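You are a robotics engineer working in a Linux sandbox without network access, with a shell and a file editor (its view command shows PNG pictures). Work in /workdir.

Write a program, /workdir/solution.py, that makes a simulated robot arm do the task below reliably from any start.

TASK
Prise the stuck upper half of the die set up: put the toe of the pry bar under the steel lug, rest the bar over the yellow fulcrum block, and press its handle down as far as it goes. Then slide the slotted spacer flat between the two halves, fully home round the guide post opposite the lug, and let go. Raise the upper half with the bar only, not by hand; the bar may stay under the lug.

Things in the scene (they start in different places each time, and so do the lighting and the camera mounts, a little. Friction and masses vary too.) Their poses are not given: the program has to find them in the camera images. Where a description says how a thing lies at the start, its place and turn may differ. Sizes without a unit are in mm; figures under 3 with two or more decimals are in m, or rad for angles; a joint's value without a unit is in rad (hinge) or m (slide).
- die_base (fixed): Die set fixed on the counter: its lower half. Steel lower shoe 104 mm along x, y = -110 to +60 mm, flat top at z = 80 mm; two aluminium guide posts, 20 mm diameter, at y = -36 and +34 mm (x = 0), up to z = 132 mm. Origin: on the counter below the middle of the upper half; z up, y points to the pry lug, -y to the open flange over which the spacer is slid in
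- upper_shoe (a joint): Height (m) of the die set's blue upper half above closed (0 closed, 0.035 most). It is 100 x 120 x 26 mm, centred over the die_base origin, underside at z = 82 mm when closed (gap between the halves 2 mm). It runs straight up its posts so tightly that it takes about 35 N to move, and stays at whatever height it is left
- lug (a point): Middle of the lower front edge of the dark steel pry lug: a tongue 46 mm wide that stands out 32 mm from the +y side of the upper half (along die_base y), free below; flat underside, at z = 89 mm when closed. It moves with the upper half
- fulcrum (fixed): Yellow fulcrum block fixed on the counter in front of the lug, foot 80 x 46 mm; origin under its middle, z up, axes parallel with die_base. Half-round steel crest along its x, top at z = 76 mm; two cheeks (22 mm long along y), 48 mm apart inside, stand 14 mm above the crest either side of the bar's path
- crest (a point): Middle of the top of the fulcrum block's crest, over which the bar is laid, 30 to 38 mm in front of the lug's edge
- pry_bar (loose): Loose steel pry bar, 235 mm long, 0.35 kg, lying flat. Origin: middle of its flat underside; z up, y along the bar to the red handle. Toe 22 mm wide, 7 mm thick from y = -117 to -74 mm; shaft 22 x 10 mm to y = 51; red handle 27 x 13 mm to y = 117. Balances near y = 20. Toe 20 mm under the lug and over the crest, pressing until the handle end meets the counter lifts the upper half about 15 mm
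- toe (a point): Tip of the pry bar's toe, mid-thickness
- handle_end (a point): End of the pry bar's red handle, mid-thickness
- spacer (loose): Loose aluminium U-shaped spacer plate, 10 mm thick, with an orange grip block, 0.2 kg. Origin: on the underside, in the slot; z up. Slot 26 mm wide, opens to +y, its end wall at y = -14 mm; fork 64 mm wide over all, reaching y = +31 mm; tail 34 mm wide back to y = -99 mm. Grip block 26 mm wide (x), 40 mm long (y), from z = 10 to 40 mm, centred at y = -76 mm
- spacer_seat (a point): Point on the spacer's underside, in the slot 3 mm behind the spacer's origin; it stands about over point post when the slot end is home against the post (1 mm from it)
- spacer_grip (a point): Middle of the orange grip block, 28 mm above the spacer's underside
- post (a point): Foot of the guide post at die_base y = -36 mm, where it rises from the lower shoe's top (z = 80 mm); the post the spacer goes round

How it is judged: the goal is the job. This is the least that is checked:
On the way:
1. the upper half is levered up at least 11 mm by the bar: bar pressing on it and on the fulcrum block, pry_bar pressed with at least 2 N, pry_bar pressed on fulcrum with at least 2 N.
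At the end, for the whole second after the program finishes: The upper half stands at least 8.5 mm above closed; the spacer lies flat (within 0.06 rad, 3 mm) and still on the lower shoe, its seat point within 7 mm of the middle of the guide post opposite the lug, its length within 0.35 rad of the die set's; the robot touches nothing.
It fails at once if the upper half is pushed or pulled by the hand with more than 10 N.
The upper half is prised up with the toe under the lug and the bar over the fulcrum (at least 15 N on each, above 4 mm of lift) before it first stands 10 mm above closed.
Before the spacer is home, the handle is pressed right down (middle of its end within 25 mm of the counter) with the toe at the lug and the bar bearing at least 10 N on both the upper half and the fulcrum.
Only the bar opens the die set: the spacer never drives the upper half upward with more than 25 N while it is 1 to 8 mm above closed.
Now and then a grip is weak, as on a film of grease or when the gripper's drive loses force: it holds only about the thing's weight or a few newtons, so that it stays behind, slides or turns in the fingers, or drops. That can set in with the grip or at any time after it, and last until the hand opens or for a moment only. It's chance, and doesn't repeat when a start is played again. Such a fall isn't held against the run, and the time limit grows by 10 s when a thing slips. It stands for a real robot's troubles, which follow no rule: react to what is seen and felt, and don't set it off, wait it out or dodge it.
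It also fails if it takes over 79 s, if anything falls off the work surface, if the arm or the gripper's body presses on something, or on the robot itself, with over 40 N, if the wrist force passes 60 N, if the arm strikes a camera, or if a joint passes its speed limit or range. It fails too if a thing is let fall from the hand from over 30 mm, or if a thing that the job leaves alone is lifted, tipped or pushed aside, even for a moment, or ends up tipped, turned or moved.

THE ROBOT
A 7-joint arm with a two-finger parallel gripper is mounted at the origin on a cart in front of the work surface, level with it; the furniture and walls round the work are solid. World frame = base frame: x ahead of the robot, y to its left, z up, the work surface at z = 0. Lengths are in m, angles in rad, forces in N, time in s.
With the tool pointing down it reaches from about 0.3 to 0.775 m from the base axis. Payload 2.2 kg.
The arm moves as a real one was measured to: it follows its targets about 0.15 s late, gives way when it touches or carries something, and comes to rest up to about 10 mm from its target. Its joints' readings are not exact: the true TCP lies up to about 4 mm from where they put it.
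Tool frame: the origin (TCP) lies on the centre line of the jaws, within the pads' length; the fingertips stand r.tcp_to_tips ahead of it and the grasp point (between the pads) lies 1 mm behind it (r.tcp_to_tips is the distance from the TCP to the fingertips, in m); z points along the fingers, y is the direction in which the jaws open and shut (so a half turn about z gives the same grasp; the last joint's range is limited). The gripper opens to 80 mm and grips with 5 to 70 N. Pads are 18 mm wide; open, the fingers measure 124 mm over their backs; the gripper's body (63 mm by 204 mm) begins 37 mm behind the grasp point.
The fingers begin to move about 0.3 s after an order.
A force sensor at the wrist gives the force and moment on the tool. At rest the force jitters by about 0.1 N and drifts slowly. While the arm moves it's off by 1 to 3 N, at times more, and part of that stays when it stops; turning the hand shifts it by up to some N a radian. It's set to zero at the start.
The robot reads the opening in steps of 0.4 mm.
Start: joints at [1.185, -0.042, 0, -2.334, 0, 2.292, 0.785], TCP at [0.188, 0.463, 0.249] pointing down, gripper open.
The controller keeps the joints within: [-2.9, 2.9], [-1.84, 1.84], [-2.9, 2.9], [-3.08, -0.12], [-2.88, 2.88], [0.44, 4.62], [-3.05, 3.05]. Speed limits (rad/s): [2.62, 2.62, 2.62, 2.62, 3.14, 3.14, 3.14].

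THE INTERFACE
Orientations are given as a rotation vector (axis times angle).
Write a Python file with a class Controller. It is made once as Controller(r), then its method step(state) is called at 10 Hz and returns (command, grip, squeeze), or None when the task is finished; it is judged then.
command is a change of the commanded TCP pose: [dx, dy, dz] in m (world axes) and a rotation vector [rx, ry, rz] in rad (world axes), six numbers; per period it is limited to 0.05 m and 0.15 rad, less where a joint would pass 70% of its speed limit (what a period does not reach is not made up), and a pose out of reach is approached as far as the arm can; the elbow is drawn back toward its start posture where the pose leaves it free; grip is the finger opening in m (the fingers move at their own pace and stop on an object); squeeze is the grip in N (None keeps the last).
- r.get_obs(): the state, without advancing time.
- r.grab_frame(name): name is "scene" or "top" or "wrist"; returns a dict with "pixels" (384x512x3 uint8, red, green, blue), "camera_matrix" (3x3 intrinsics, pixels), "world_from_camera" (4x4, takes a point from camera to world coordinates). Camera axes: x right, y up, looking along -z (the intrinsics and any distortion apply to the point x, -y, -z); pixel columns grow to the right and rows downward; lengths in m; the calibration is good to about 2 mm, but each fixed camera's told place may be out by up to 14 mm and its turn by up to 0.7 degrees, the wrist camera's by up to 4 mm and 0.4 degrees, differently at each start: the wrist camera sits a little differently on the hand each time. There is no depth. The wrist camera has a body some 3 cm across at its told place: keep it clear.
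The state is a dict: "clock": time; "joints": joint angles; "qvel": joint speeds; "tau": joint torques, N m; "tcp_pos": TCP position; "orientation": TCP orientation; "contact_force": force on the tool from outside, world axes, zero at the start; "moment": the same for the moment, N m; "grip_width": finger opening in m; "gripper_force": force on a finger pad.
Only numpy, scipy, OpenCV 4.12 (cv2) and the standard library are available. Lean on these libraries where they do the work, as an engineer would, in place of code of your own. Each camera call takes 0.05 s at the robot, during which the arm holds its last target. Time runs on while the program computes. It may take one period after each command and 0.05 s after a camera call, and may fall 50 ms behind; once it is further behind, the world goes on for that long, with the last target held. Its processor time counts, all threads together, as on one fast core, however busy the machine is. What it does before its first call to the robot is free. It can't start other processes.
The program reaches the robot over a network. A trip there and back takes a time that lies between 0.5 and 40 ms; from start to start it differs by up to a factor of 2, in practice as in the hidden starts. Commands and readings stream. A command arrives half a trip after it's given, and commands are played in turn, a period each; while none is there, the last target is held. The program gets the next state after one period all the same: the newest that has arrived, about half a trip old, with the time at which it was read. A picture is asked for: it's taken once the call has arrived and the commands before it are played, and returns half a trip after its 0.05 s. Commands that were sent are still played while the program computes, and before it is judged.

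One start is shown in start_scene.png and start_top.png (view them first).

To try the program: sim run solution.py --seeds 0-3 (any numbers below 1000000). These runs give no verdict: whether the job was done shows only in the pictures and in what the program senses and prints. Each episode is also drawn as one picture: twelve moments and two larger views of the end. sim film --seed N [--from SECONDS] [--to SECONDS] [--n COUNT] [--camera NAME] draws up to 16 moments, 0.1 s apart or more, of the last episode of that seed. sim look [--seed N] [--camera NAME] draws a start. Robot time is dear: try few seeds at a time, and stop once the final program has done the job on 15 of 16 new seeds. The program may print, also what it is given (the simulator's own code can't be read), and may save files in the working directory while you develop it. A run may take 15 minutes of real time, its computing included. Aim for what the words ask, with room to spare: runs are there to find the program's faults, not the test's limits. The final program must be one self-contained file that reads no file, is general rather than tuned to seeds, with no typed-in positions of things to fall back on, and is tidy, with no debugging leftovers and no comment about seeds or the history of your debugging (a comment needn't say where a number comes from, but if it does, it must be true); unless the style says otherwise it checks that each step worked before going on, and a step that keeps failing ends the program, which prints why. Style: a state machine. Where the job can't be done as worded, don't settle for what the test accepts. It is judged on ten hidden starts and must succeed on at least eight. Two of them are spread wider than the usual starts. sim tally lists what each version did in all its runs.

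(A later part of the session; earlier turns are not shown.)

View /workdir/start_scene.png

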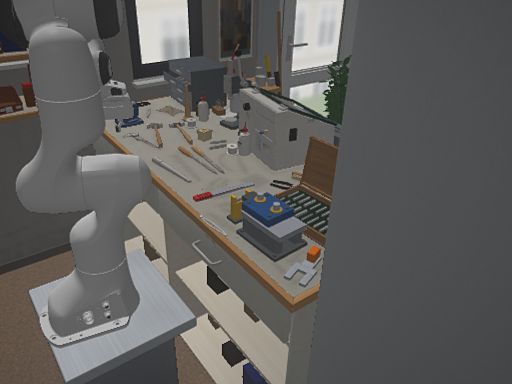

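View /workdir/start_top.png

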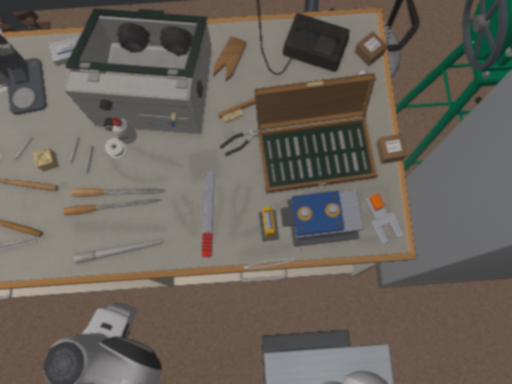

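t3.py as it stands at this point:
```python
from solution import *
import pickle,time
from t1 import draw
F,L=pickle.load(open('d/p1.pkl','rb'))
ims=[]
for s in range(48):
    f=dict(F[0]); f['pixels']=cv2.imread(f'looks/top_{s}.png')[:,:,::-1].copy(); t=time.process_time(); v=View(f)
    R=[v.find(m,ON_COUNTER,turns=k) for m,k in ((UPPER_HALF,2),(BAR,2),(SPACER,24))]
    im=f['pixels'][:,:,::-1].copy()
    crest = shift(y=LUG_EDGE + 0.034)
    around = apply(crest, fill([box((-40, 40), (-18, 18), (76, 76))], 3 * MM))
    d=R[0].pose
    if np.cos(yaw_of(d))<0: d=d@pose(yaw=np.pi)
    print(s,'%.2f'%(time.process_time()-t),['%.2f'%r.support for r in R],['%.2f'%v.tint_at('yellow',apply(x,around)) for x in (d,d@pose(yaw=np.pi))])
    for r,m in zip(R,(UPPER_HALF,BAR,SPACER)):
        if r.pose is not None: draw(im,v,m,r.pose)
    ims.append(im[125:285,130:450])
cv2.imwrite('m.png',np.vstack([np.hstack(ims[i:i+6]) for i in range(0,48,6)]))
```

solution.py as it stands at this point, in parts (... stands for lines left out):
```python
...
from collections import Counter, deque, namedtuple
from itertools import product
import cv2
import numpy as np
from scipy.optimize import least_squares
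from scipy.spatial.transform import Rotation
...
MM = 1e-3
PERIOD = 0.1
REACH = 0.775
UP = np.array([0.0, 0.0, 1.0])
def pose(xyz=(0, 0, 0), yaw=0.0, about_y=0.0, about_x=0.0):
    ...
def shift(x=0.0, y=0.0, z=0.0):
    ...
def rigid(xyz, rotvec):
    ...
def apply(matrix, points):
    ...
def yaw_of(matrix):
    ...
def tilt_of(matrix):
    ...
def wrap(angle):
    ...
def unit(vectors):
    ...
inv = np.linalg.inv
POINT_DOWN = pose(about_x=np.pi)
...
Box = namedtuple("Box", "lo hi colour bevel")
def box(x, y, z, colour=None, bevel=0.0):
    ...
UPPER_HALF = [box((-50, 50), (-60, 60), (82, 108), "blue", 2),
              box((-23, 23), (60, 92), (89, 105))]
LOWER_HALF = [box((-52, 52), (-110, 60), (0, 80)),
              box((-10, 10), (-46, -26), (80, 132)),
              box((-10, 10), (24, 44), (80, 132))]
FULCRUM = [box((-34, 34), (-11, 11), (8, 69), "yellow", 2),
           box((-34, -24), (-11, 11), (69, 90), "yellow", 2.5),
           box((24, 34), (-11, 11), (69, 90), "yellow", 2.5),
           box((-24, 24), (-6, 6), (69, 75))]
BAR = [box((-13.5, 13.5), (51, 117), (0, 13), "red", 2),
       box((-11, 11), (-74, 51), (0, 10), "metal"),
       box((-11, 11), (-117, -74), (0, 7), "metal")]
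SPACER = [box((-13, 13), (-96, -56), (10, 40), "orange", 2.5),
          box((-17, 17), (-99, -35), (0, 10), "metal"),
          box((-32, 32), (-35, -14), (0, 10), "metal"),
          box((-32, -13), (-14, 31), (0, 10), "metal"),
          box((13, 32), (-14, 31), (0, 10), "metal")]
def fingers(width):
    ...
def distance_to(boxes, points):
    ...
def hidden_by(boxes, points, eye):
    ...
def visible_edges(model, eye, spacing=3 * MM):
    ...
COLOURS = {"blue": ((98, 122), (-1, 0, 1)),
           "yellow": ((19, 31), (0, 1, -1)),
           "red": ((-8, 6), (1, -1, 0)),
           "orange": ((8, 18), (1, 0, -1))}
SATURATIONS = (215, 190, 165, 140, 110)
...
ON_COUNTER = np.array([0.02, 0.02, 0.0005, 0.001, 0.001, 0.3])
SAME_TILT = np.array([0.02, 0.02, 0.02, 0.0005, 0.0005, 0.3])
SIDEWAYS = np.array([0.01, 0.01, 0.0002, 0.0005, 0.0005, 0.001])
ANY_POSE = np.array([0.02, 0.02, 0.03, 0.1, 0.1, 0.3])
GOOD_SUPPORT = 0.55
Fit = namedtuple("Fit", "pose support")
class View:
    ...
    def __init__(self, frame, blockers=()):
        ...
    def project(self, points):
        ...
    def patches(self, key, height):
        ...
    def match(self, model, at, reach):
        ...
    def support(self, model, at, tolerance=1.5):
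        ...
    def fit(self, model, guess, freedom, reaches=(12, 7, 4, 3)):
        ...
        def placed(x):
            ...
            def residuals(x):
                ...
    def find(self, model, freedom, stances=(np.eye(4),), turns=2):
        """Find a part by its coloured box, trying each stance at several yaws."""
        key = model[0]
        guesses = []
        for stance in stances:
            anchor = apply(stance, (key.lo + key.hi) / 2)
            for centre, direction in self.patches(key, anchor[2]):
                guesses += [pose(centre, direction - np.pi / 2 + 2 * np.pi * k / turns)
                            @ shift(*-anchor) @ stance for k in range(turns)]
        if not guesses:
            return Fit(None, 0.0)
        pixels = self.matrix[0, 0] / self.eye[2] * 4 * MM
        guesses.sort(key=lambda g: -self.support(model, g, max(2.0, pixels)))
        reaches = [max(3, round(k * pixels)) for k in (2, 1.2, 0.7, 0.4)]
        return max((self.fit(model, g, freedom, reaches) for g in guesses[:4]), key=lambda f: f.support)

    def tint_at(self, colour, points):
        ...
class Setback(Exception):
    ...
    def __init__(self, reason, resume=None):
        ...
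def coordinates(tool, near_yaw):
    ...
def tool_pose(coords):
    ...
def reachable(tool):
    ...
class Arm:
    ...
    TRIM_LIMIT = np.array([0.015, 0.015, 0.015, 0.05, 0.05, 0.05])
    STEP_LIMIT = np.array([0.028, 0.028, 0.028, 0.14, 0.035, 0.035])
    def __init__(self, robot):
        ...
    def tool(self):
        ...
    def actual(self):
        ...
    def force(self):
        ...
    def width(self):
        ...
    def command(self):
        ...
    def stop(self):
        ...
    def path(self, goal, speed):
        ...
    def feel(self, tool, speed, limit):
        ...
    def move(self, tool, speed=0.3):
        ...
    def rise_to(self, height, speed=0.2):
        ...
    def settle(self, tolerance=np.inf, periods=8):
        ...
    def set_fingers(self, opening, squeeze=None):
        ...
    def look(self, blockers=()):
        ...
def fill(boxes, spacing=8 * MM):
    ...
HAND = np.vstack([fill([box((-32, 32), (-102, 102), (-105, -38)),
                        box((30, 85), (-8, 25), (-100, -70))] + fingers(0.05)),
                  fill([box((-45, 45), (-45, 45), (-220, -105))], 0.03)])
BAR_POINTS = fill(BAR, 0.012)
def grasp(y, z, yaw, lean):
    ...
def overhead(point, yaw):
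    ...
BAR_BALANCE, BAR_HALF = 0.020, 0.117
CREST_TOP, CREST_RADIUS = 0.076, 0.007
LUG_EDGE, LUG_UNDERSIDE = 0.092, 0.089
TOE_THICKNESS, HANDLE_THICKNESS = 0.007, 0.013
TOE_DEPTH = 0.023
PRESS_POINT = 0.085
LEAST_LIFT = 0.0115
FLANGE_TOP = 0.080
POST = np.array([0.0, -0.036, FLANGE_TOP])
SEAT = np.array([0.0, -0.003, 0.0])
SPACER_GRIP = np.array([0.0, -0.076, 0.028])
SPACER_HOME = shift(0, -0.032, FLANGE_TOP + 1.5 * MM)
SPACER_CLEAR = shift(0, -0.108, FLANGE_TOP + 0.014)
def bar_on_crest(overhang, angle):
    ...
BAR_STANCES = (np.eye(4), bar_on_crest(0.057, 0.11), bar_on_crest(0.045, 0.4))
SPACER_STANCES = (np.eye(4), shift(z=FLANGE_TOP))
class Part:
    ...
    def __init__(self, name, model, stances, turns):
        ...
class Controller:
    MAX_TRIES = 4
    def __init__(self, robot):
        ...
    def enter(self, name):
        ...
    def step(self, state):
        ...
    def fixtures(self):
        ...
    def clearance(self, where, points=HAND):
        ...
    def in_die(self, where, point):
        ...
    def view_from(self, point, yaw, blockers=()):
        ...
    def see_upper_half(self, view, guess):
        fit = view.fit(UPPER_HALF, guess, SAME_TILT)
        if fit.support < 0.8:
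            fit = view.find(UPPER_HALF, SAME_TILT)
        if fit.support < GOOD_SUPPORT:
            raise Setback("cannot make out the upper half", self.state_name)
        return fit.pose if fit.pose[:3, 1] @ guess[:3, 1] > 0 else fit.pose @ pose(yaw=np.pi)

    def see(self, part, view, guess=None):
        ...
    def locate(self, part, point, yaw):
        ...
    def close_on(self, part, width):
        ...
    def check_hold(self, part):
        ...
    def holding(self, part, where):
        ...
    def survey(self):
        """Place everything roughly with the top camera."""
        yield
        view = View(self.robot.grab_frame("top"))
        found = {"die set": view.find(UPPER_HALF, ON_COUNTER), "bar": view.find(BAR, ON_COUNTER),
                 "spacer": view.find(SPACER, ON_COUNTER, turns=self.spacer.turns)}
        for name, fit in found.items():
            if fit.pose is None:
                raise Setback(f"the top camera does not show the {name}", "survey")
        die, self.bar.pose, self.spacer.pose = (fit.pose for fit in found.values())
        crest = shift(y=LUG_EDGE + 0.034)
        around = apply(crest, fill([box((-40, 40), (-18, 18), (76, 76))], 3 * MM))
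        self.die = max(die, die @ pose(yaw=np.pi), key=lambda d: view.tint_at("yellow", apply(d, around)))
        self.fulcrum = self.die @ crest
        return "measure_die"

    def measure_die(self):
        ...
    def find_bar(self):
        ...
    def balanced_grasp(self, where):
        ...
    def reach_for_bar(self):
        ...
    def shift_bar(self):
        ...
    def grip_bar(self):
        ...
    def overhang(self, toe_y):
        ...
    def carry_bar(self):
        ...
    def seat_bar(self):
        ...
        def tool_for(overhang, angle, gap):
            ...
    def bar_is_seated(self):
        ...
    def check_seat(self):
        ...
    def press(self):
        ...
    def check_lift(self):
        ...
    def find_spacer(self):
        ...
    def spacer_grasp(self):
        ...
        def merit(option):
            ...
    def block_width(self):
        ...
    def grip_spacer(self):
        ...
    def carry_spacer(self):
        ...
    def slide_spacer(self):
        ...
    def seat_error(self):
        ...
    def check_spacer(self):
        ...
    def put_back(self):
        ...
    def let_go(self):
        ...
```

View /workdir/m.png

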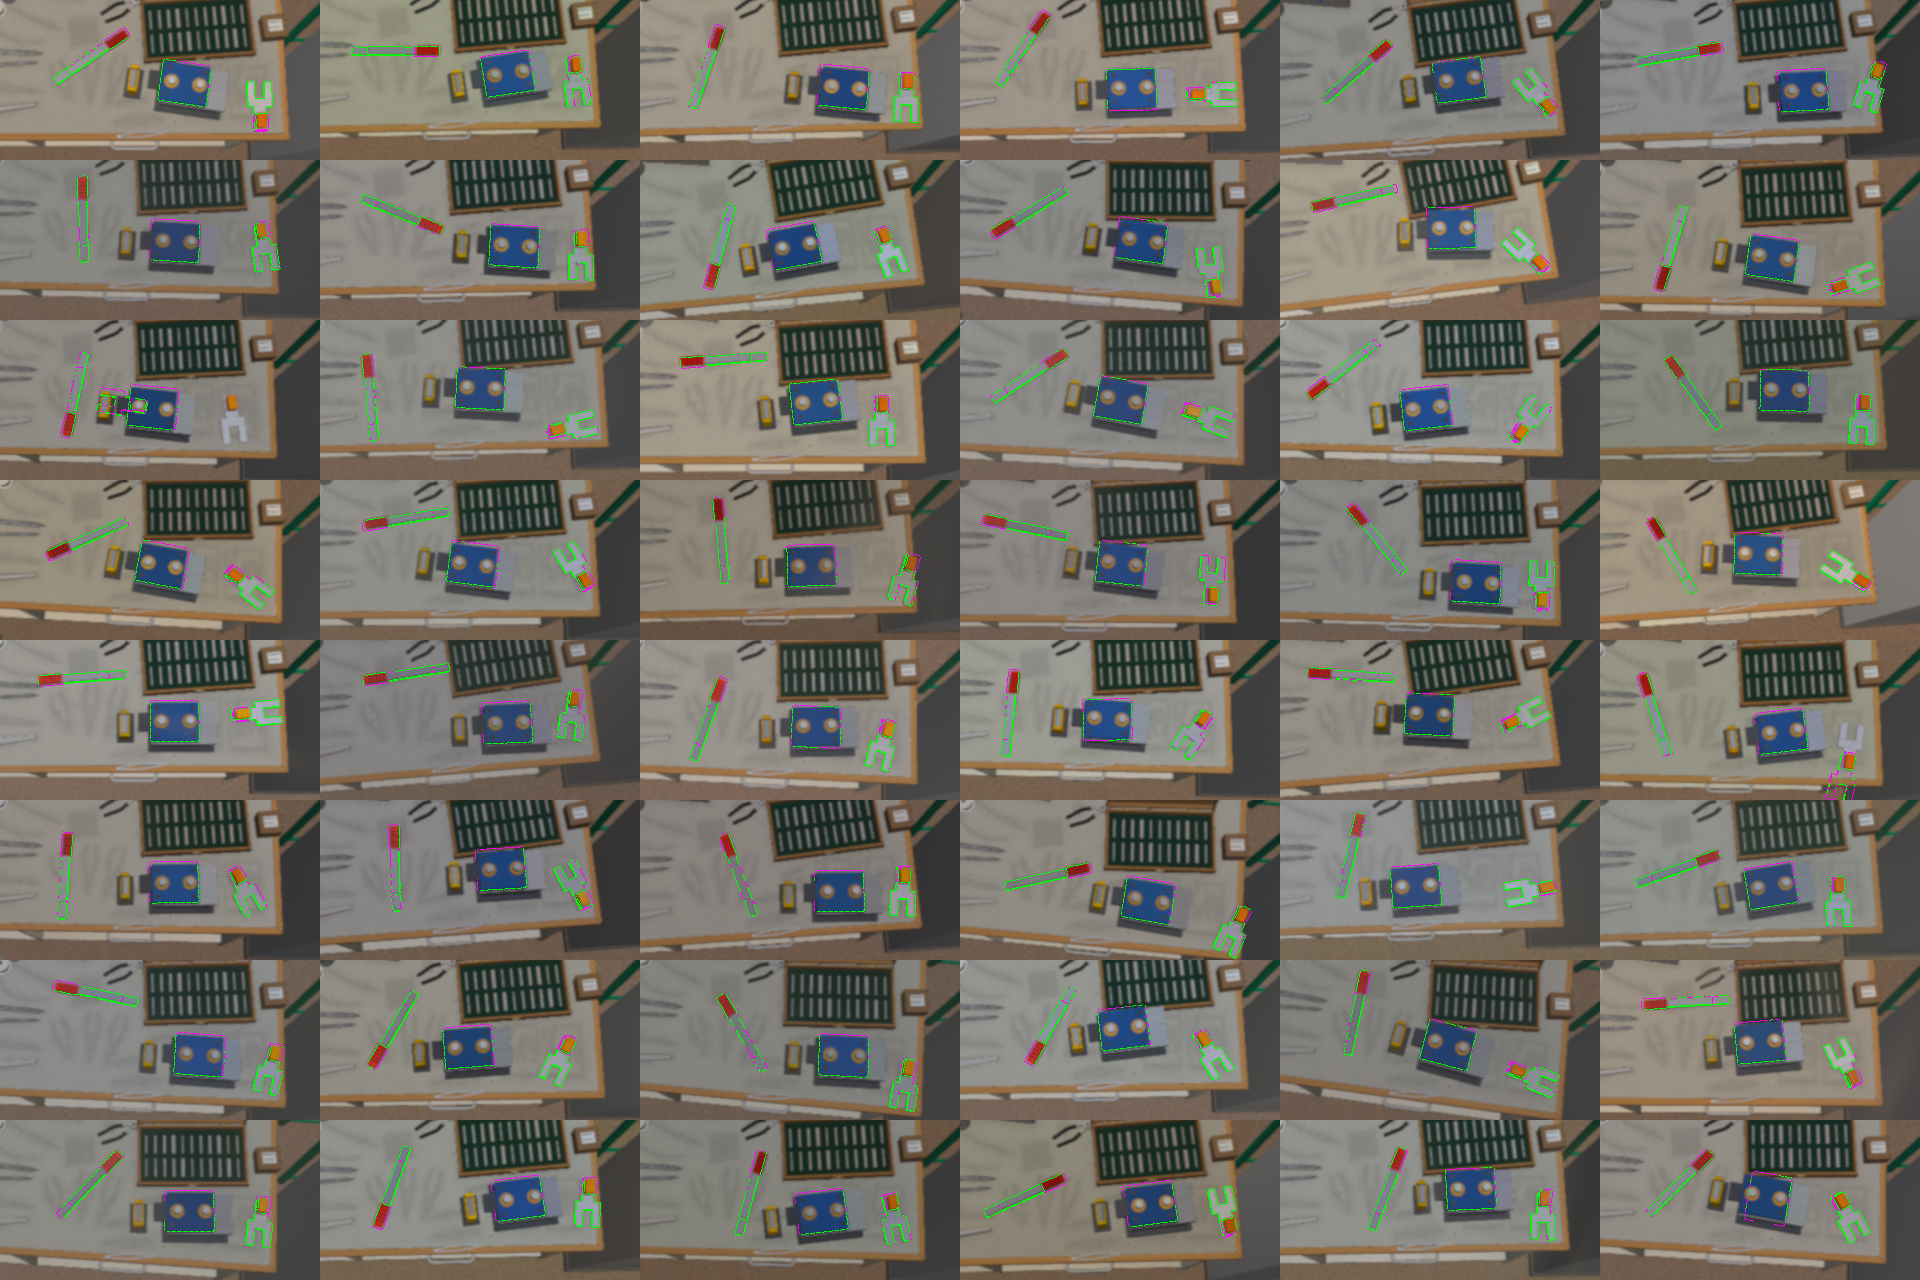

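```bash
cd /workdir; python3 - <<'E'
s=open('solution.py').read()
s=s.replace('''        return max((self.fit(model, g, freedom, reaches) for g in guesses[:4]), key=lambda f: f.support)
''','''        best = Fit(None, 0.0)
        for guess in guesses[:10]:
            best = max(best, self.fit(model, guess, freedom, reaches), key=lambda f: f.support)
            if best.support > 0.8:
                break
        return best
''')
s=s.replace("turns=24","turns=48").replace("view.find(UPPER_HALF, ON_COUNTER)","view.find(UPPER_HALF, ON_COUNTER, turns=4)").replace("view.find(UPPER_HALF, SAME_TILT)","view.find(UPPER_HALF, SAME_TILT, turns=4)")
open('solution.py','w').write(s)
E
sed -i 's/(UPPER_HALF,2)/(UPPER_HALF,4)/;s/(SPACER,24)/(SPACER,48)/' t3.py; python3 t3.py | awk '{printf "%s | ", $0} NR%2==0{print ""}'
cat > go.sh <<'E'
cat solution.py devtail.py $EXTRA > dev.py; sim run dev.py --seeds $1
E
sh go.sh 1
```

```text
0 0.68 ['0.80', '0.77', '0.75'] ['0.13', '0.03'] | 1 0.51 ['0.65', '0.87', '0.77'] ['0.14', '0.04'] | 
2 0.27 ['0.51', '0.80', '0.87'] ['0.10', '0.02'] | 3 0.36 ['0.65', '0.80', '0.86'] ['0.10', '0.02'] | 
4 0.21 ['0.86', '0.85', '0.80'] ['0.10', '0.00'] | 5 0.26 ['0.51', '0.83', '0.88'] ['0.10', '-0.01'] | 
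6 0.26 ['0.50', '0.88', '0.85'] ['0.07', '0.01'] | 7 0.27 ['0.68', '0.89', '0.85'] ['0.11', '0.01'] | 
8 0.20 ['0.51', '0.84', '0.87'] ['0.10', '0.02'] | 9 0.24 ['0.64', '0.82', '0.82'] ['0.10', '0.00'] | 
10 0.23 ['0.57', '0.78', '0.80'] ['0.09', '0.02'] | 11 0.44 ['0.73', '0.82', '0.79'] ['0.12', '0.02'] | 
12 0.51 ['0.51', '0.67', '0.87'] ['0.11', '0.02'] | 13 0.46 ['0.85', '0.77', '0.75'] ['0.09', '0.01'] | 
14 0.24 ['0.97', '0.87', '0.81'] ['0.12', '0.03'] | 15 0.55 ['0.82', '0.85', '0.80'] ['0.09', '0.00'] | 
16 0.53 ['0.54', '0.77', '0.72'] ['0.12', '0.01'] | 17 0.22 ['0.86', '0.99', '0.88'] ['0.09', '0.02'] | 
18 0.56 ['0.54', '0.82', '0.74'] ['0.13', '0.04'] | 19 0.55 ['0.54', '0.82', '0.75'] ['0.09', '0.01'] | 
20 0.82 ['0.55', '0.86', '0.77'] ['0.11', '0.03'] | 21 0.79 ['0.68', '0.85', '0.68'] ['0.08', '0.01'] | 
22 0.51 ['0.50', '0.84', '0.76'] ['0.07', '-0.00'] | 23 0.59 ['0.61', '0.85', '0.87'] ['0.13', '0.04'] | 
24 0.26 ['0.70', '0.86', '0.80'] ['0.09', '0.01'] | 25 0.48 ['0.51', '0.84', '0.78'] ['0.06', '-0.01'] | 
26 0.51 ['0.53', '0.84', '0.80'] ['0.08', '0.01'] | 27 0.49 ['0.49', '0.80', '0.76'] ['0.05', '0.05'] | 
28 0.46 ['0.79', '0.81', '0.76'] ['0.11', '0.02'] | 29 0.28 ['0.66', '0.82', '0.80'] ['0.06', '0.07'] | 
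30 0.55 ['0.53', '0.76', '0.72'] ['0.09', '0.01'] | 31 0.83 ['0.56', '0.63', '0.79'] ['0.03', '0.05'] | 
32 0.43 ['0.56', '0.70', '0.89'] ['0.09', '0.00'] | 33 0.38 ['0.62', '0.85', '0.88'] ['0.11', '0.02'] | 
34 0.24 ['0.71', '0.85', '0.86'] ['0.08', '-0.00'] | 35 0.27 ['0.53', '0.86', '0.87'] ['0.07', '0.01'] | 
36 0.26 ['0.52', '0.81', '0.80'] ['0.07', '0.00'] | 37 0.48 ['0.55', '0.87', '0.80'] ['0.11', '0.02'] | 
38 0.21 ['0.68', '0.69', '0.82'] ['0.08', '0.01'] | 39 0.30 ['0.68', '0.82', '0.85'] ['0.10', '0.01'] | 
40 0.76 ['0.82', '0.83', '0.79'] ['0.10', '0.01'] | 41 0.53 ['0.60', '0.74', '0.80'] ['0.08', '0.03'] | 
42 0.24 ['0.56', '0.87', '0.83'] ['0.09', '0.01'] | 43 0.29 ['0.62', '0.83', '0.82'] ['0.05', '0.05'] | 
44 0.51 ['0.52', '0.84', '0.79'] ['0.11', '0.01'] | 45 0.55 ['0.50', '0.83', '0.83'] ['0.12', '0.03'] | 
46 0.30 ['0.71', '0.86', '0.82'] ['0.09', '0.01'] | 47 0.48 ['0.82', '0.85', '0.88'] ['0.12', '0.01'] | 
seed 1: stopped at 89.00 s: out of time (89.0 s, 0.33 s of it while the program computed)
  peaks (forces smoothed over 0.04 s; joint_speed as a share of its limit): {'wrist_N': 39.88, 'joint_speed': 0.47}
  printed:
    0.2 survey 
    3.4 measure_die die [488.1 -11.7  -1. ] [139.3   0.    0. ] ful [ -0.1 128.9  -0. ]
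    6.9 find_bar toe [150.8 392.8   6.6] end [117.1 161.5  -4.9]
    10.4 grip_bar plan->seen [-4.2  0.5 -2.4] [-7.3  1.1  6.5] w 21.2
    /workdir/d/r140480.pkl
    15.0 carry_bar plan->seen [-4.1  0.3 -1.8] [-4.  -6.7 -3.8] w 21.2
    19.3 seat_bar 
    20.9 check_seat toe [ 0.9 68.7 89.9] end [  0.4 300.   54.9]
    26.3 press 
    26.5 s, check_lift: ran into something
    26.5 check_lift KeyError('across')
    28.5 let_go 
    29.7 find_bar toe [  0.2  73.6 104.1] end [  0.2 284.7   3.1]
    34.3 grip_bar plan->seen [-3.8 -0.3  2.4] [5.4 6.  2.6] w 21.5
    38.0 carry_bar plan->seen [-3.8 -0.3  2.8] [ 5.3  7.1 -0.5] w 21.5
    42.3 seat_bar 
    44.0 s, check_seat: the bar is not lying with its toe under the lug
    44.0 check_seat toe [  2.1  83.3 105.1] end [  4.3 288.6  -7. ]
    46.0 find_bar toe [  1.3  78.7 103.5] end [  4.  290.1   3.1]
    50.6 grip_bar plan->seen [-4.1  0.9 -0.1] [-8.   7.4  2.9] w 21.5
    54.2 carry_bar plan->seen [-4.   0.9  0.2] [-9.8 -4.5  0.4] w 21.5
    58.5 seat_bar 
    60.3 s, check_seat: the bar is not lying with its toe under the lug
    60.3 check_seat toe [  2.6  82.5 105. ] end [  4.4 288.5  -6. ]
    62.1 find_bar toe [  1.8  77.4 102.1] end [  4.3 289.9   4. ]
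    66.7 grip_bar plan->seen [-4.   1.1 -0.6] [-5.9  7.6  1.3] w 21.5
    70.4 carry_bar plan->seen [-4.   3.4 -3.8] [-1.6 15.2 52.6] w 21.5
    74.7 seat_bar 
    76.4 s, check_seat: the bar is not lying with its toe under the lug
    76.4 check_seat toe [  3.3  83.9 106.7] end [  2.9 288.2  -7.4]
    78.2 find_bar toe [  2.6  78.4 102.2] end [  2.8 289.8   1.8]
    82.8 grip_bar plan->seen [-4.  -0.   1.3] [-4.2  7.5  1.3] w 21.5
    86.5 carry_bar plan->seen [-4.   0.   1.7] [-6.5  8.9 -3.3] w 21.5
seed 1 drawn, picture: /workdir/pics/film_3_1.png
1 run
```

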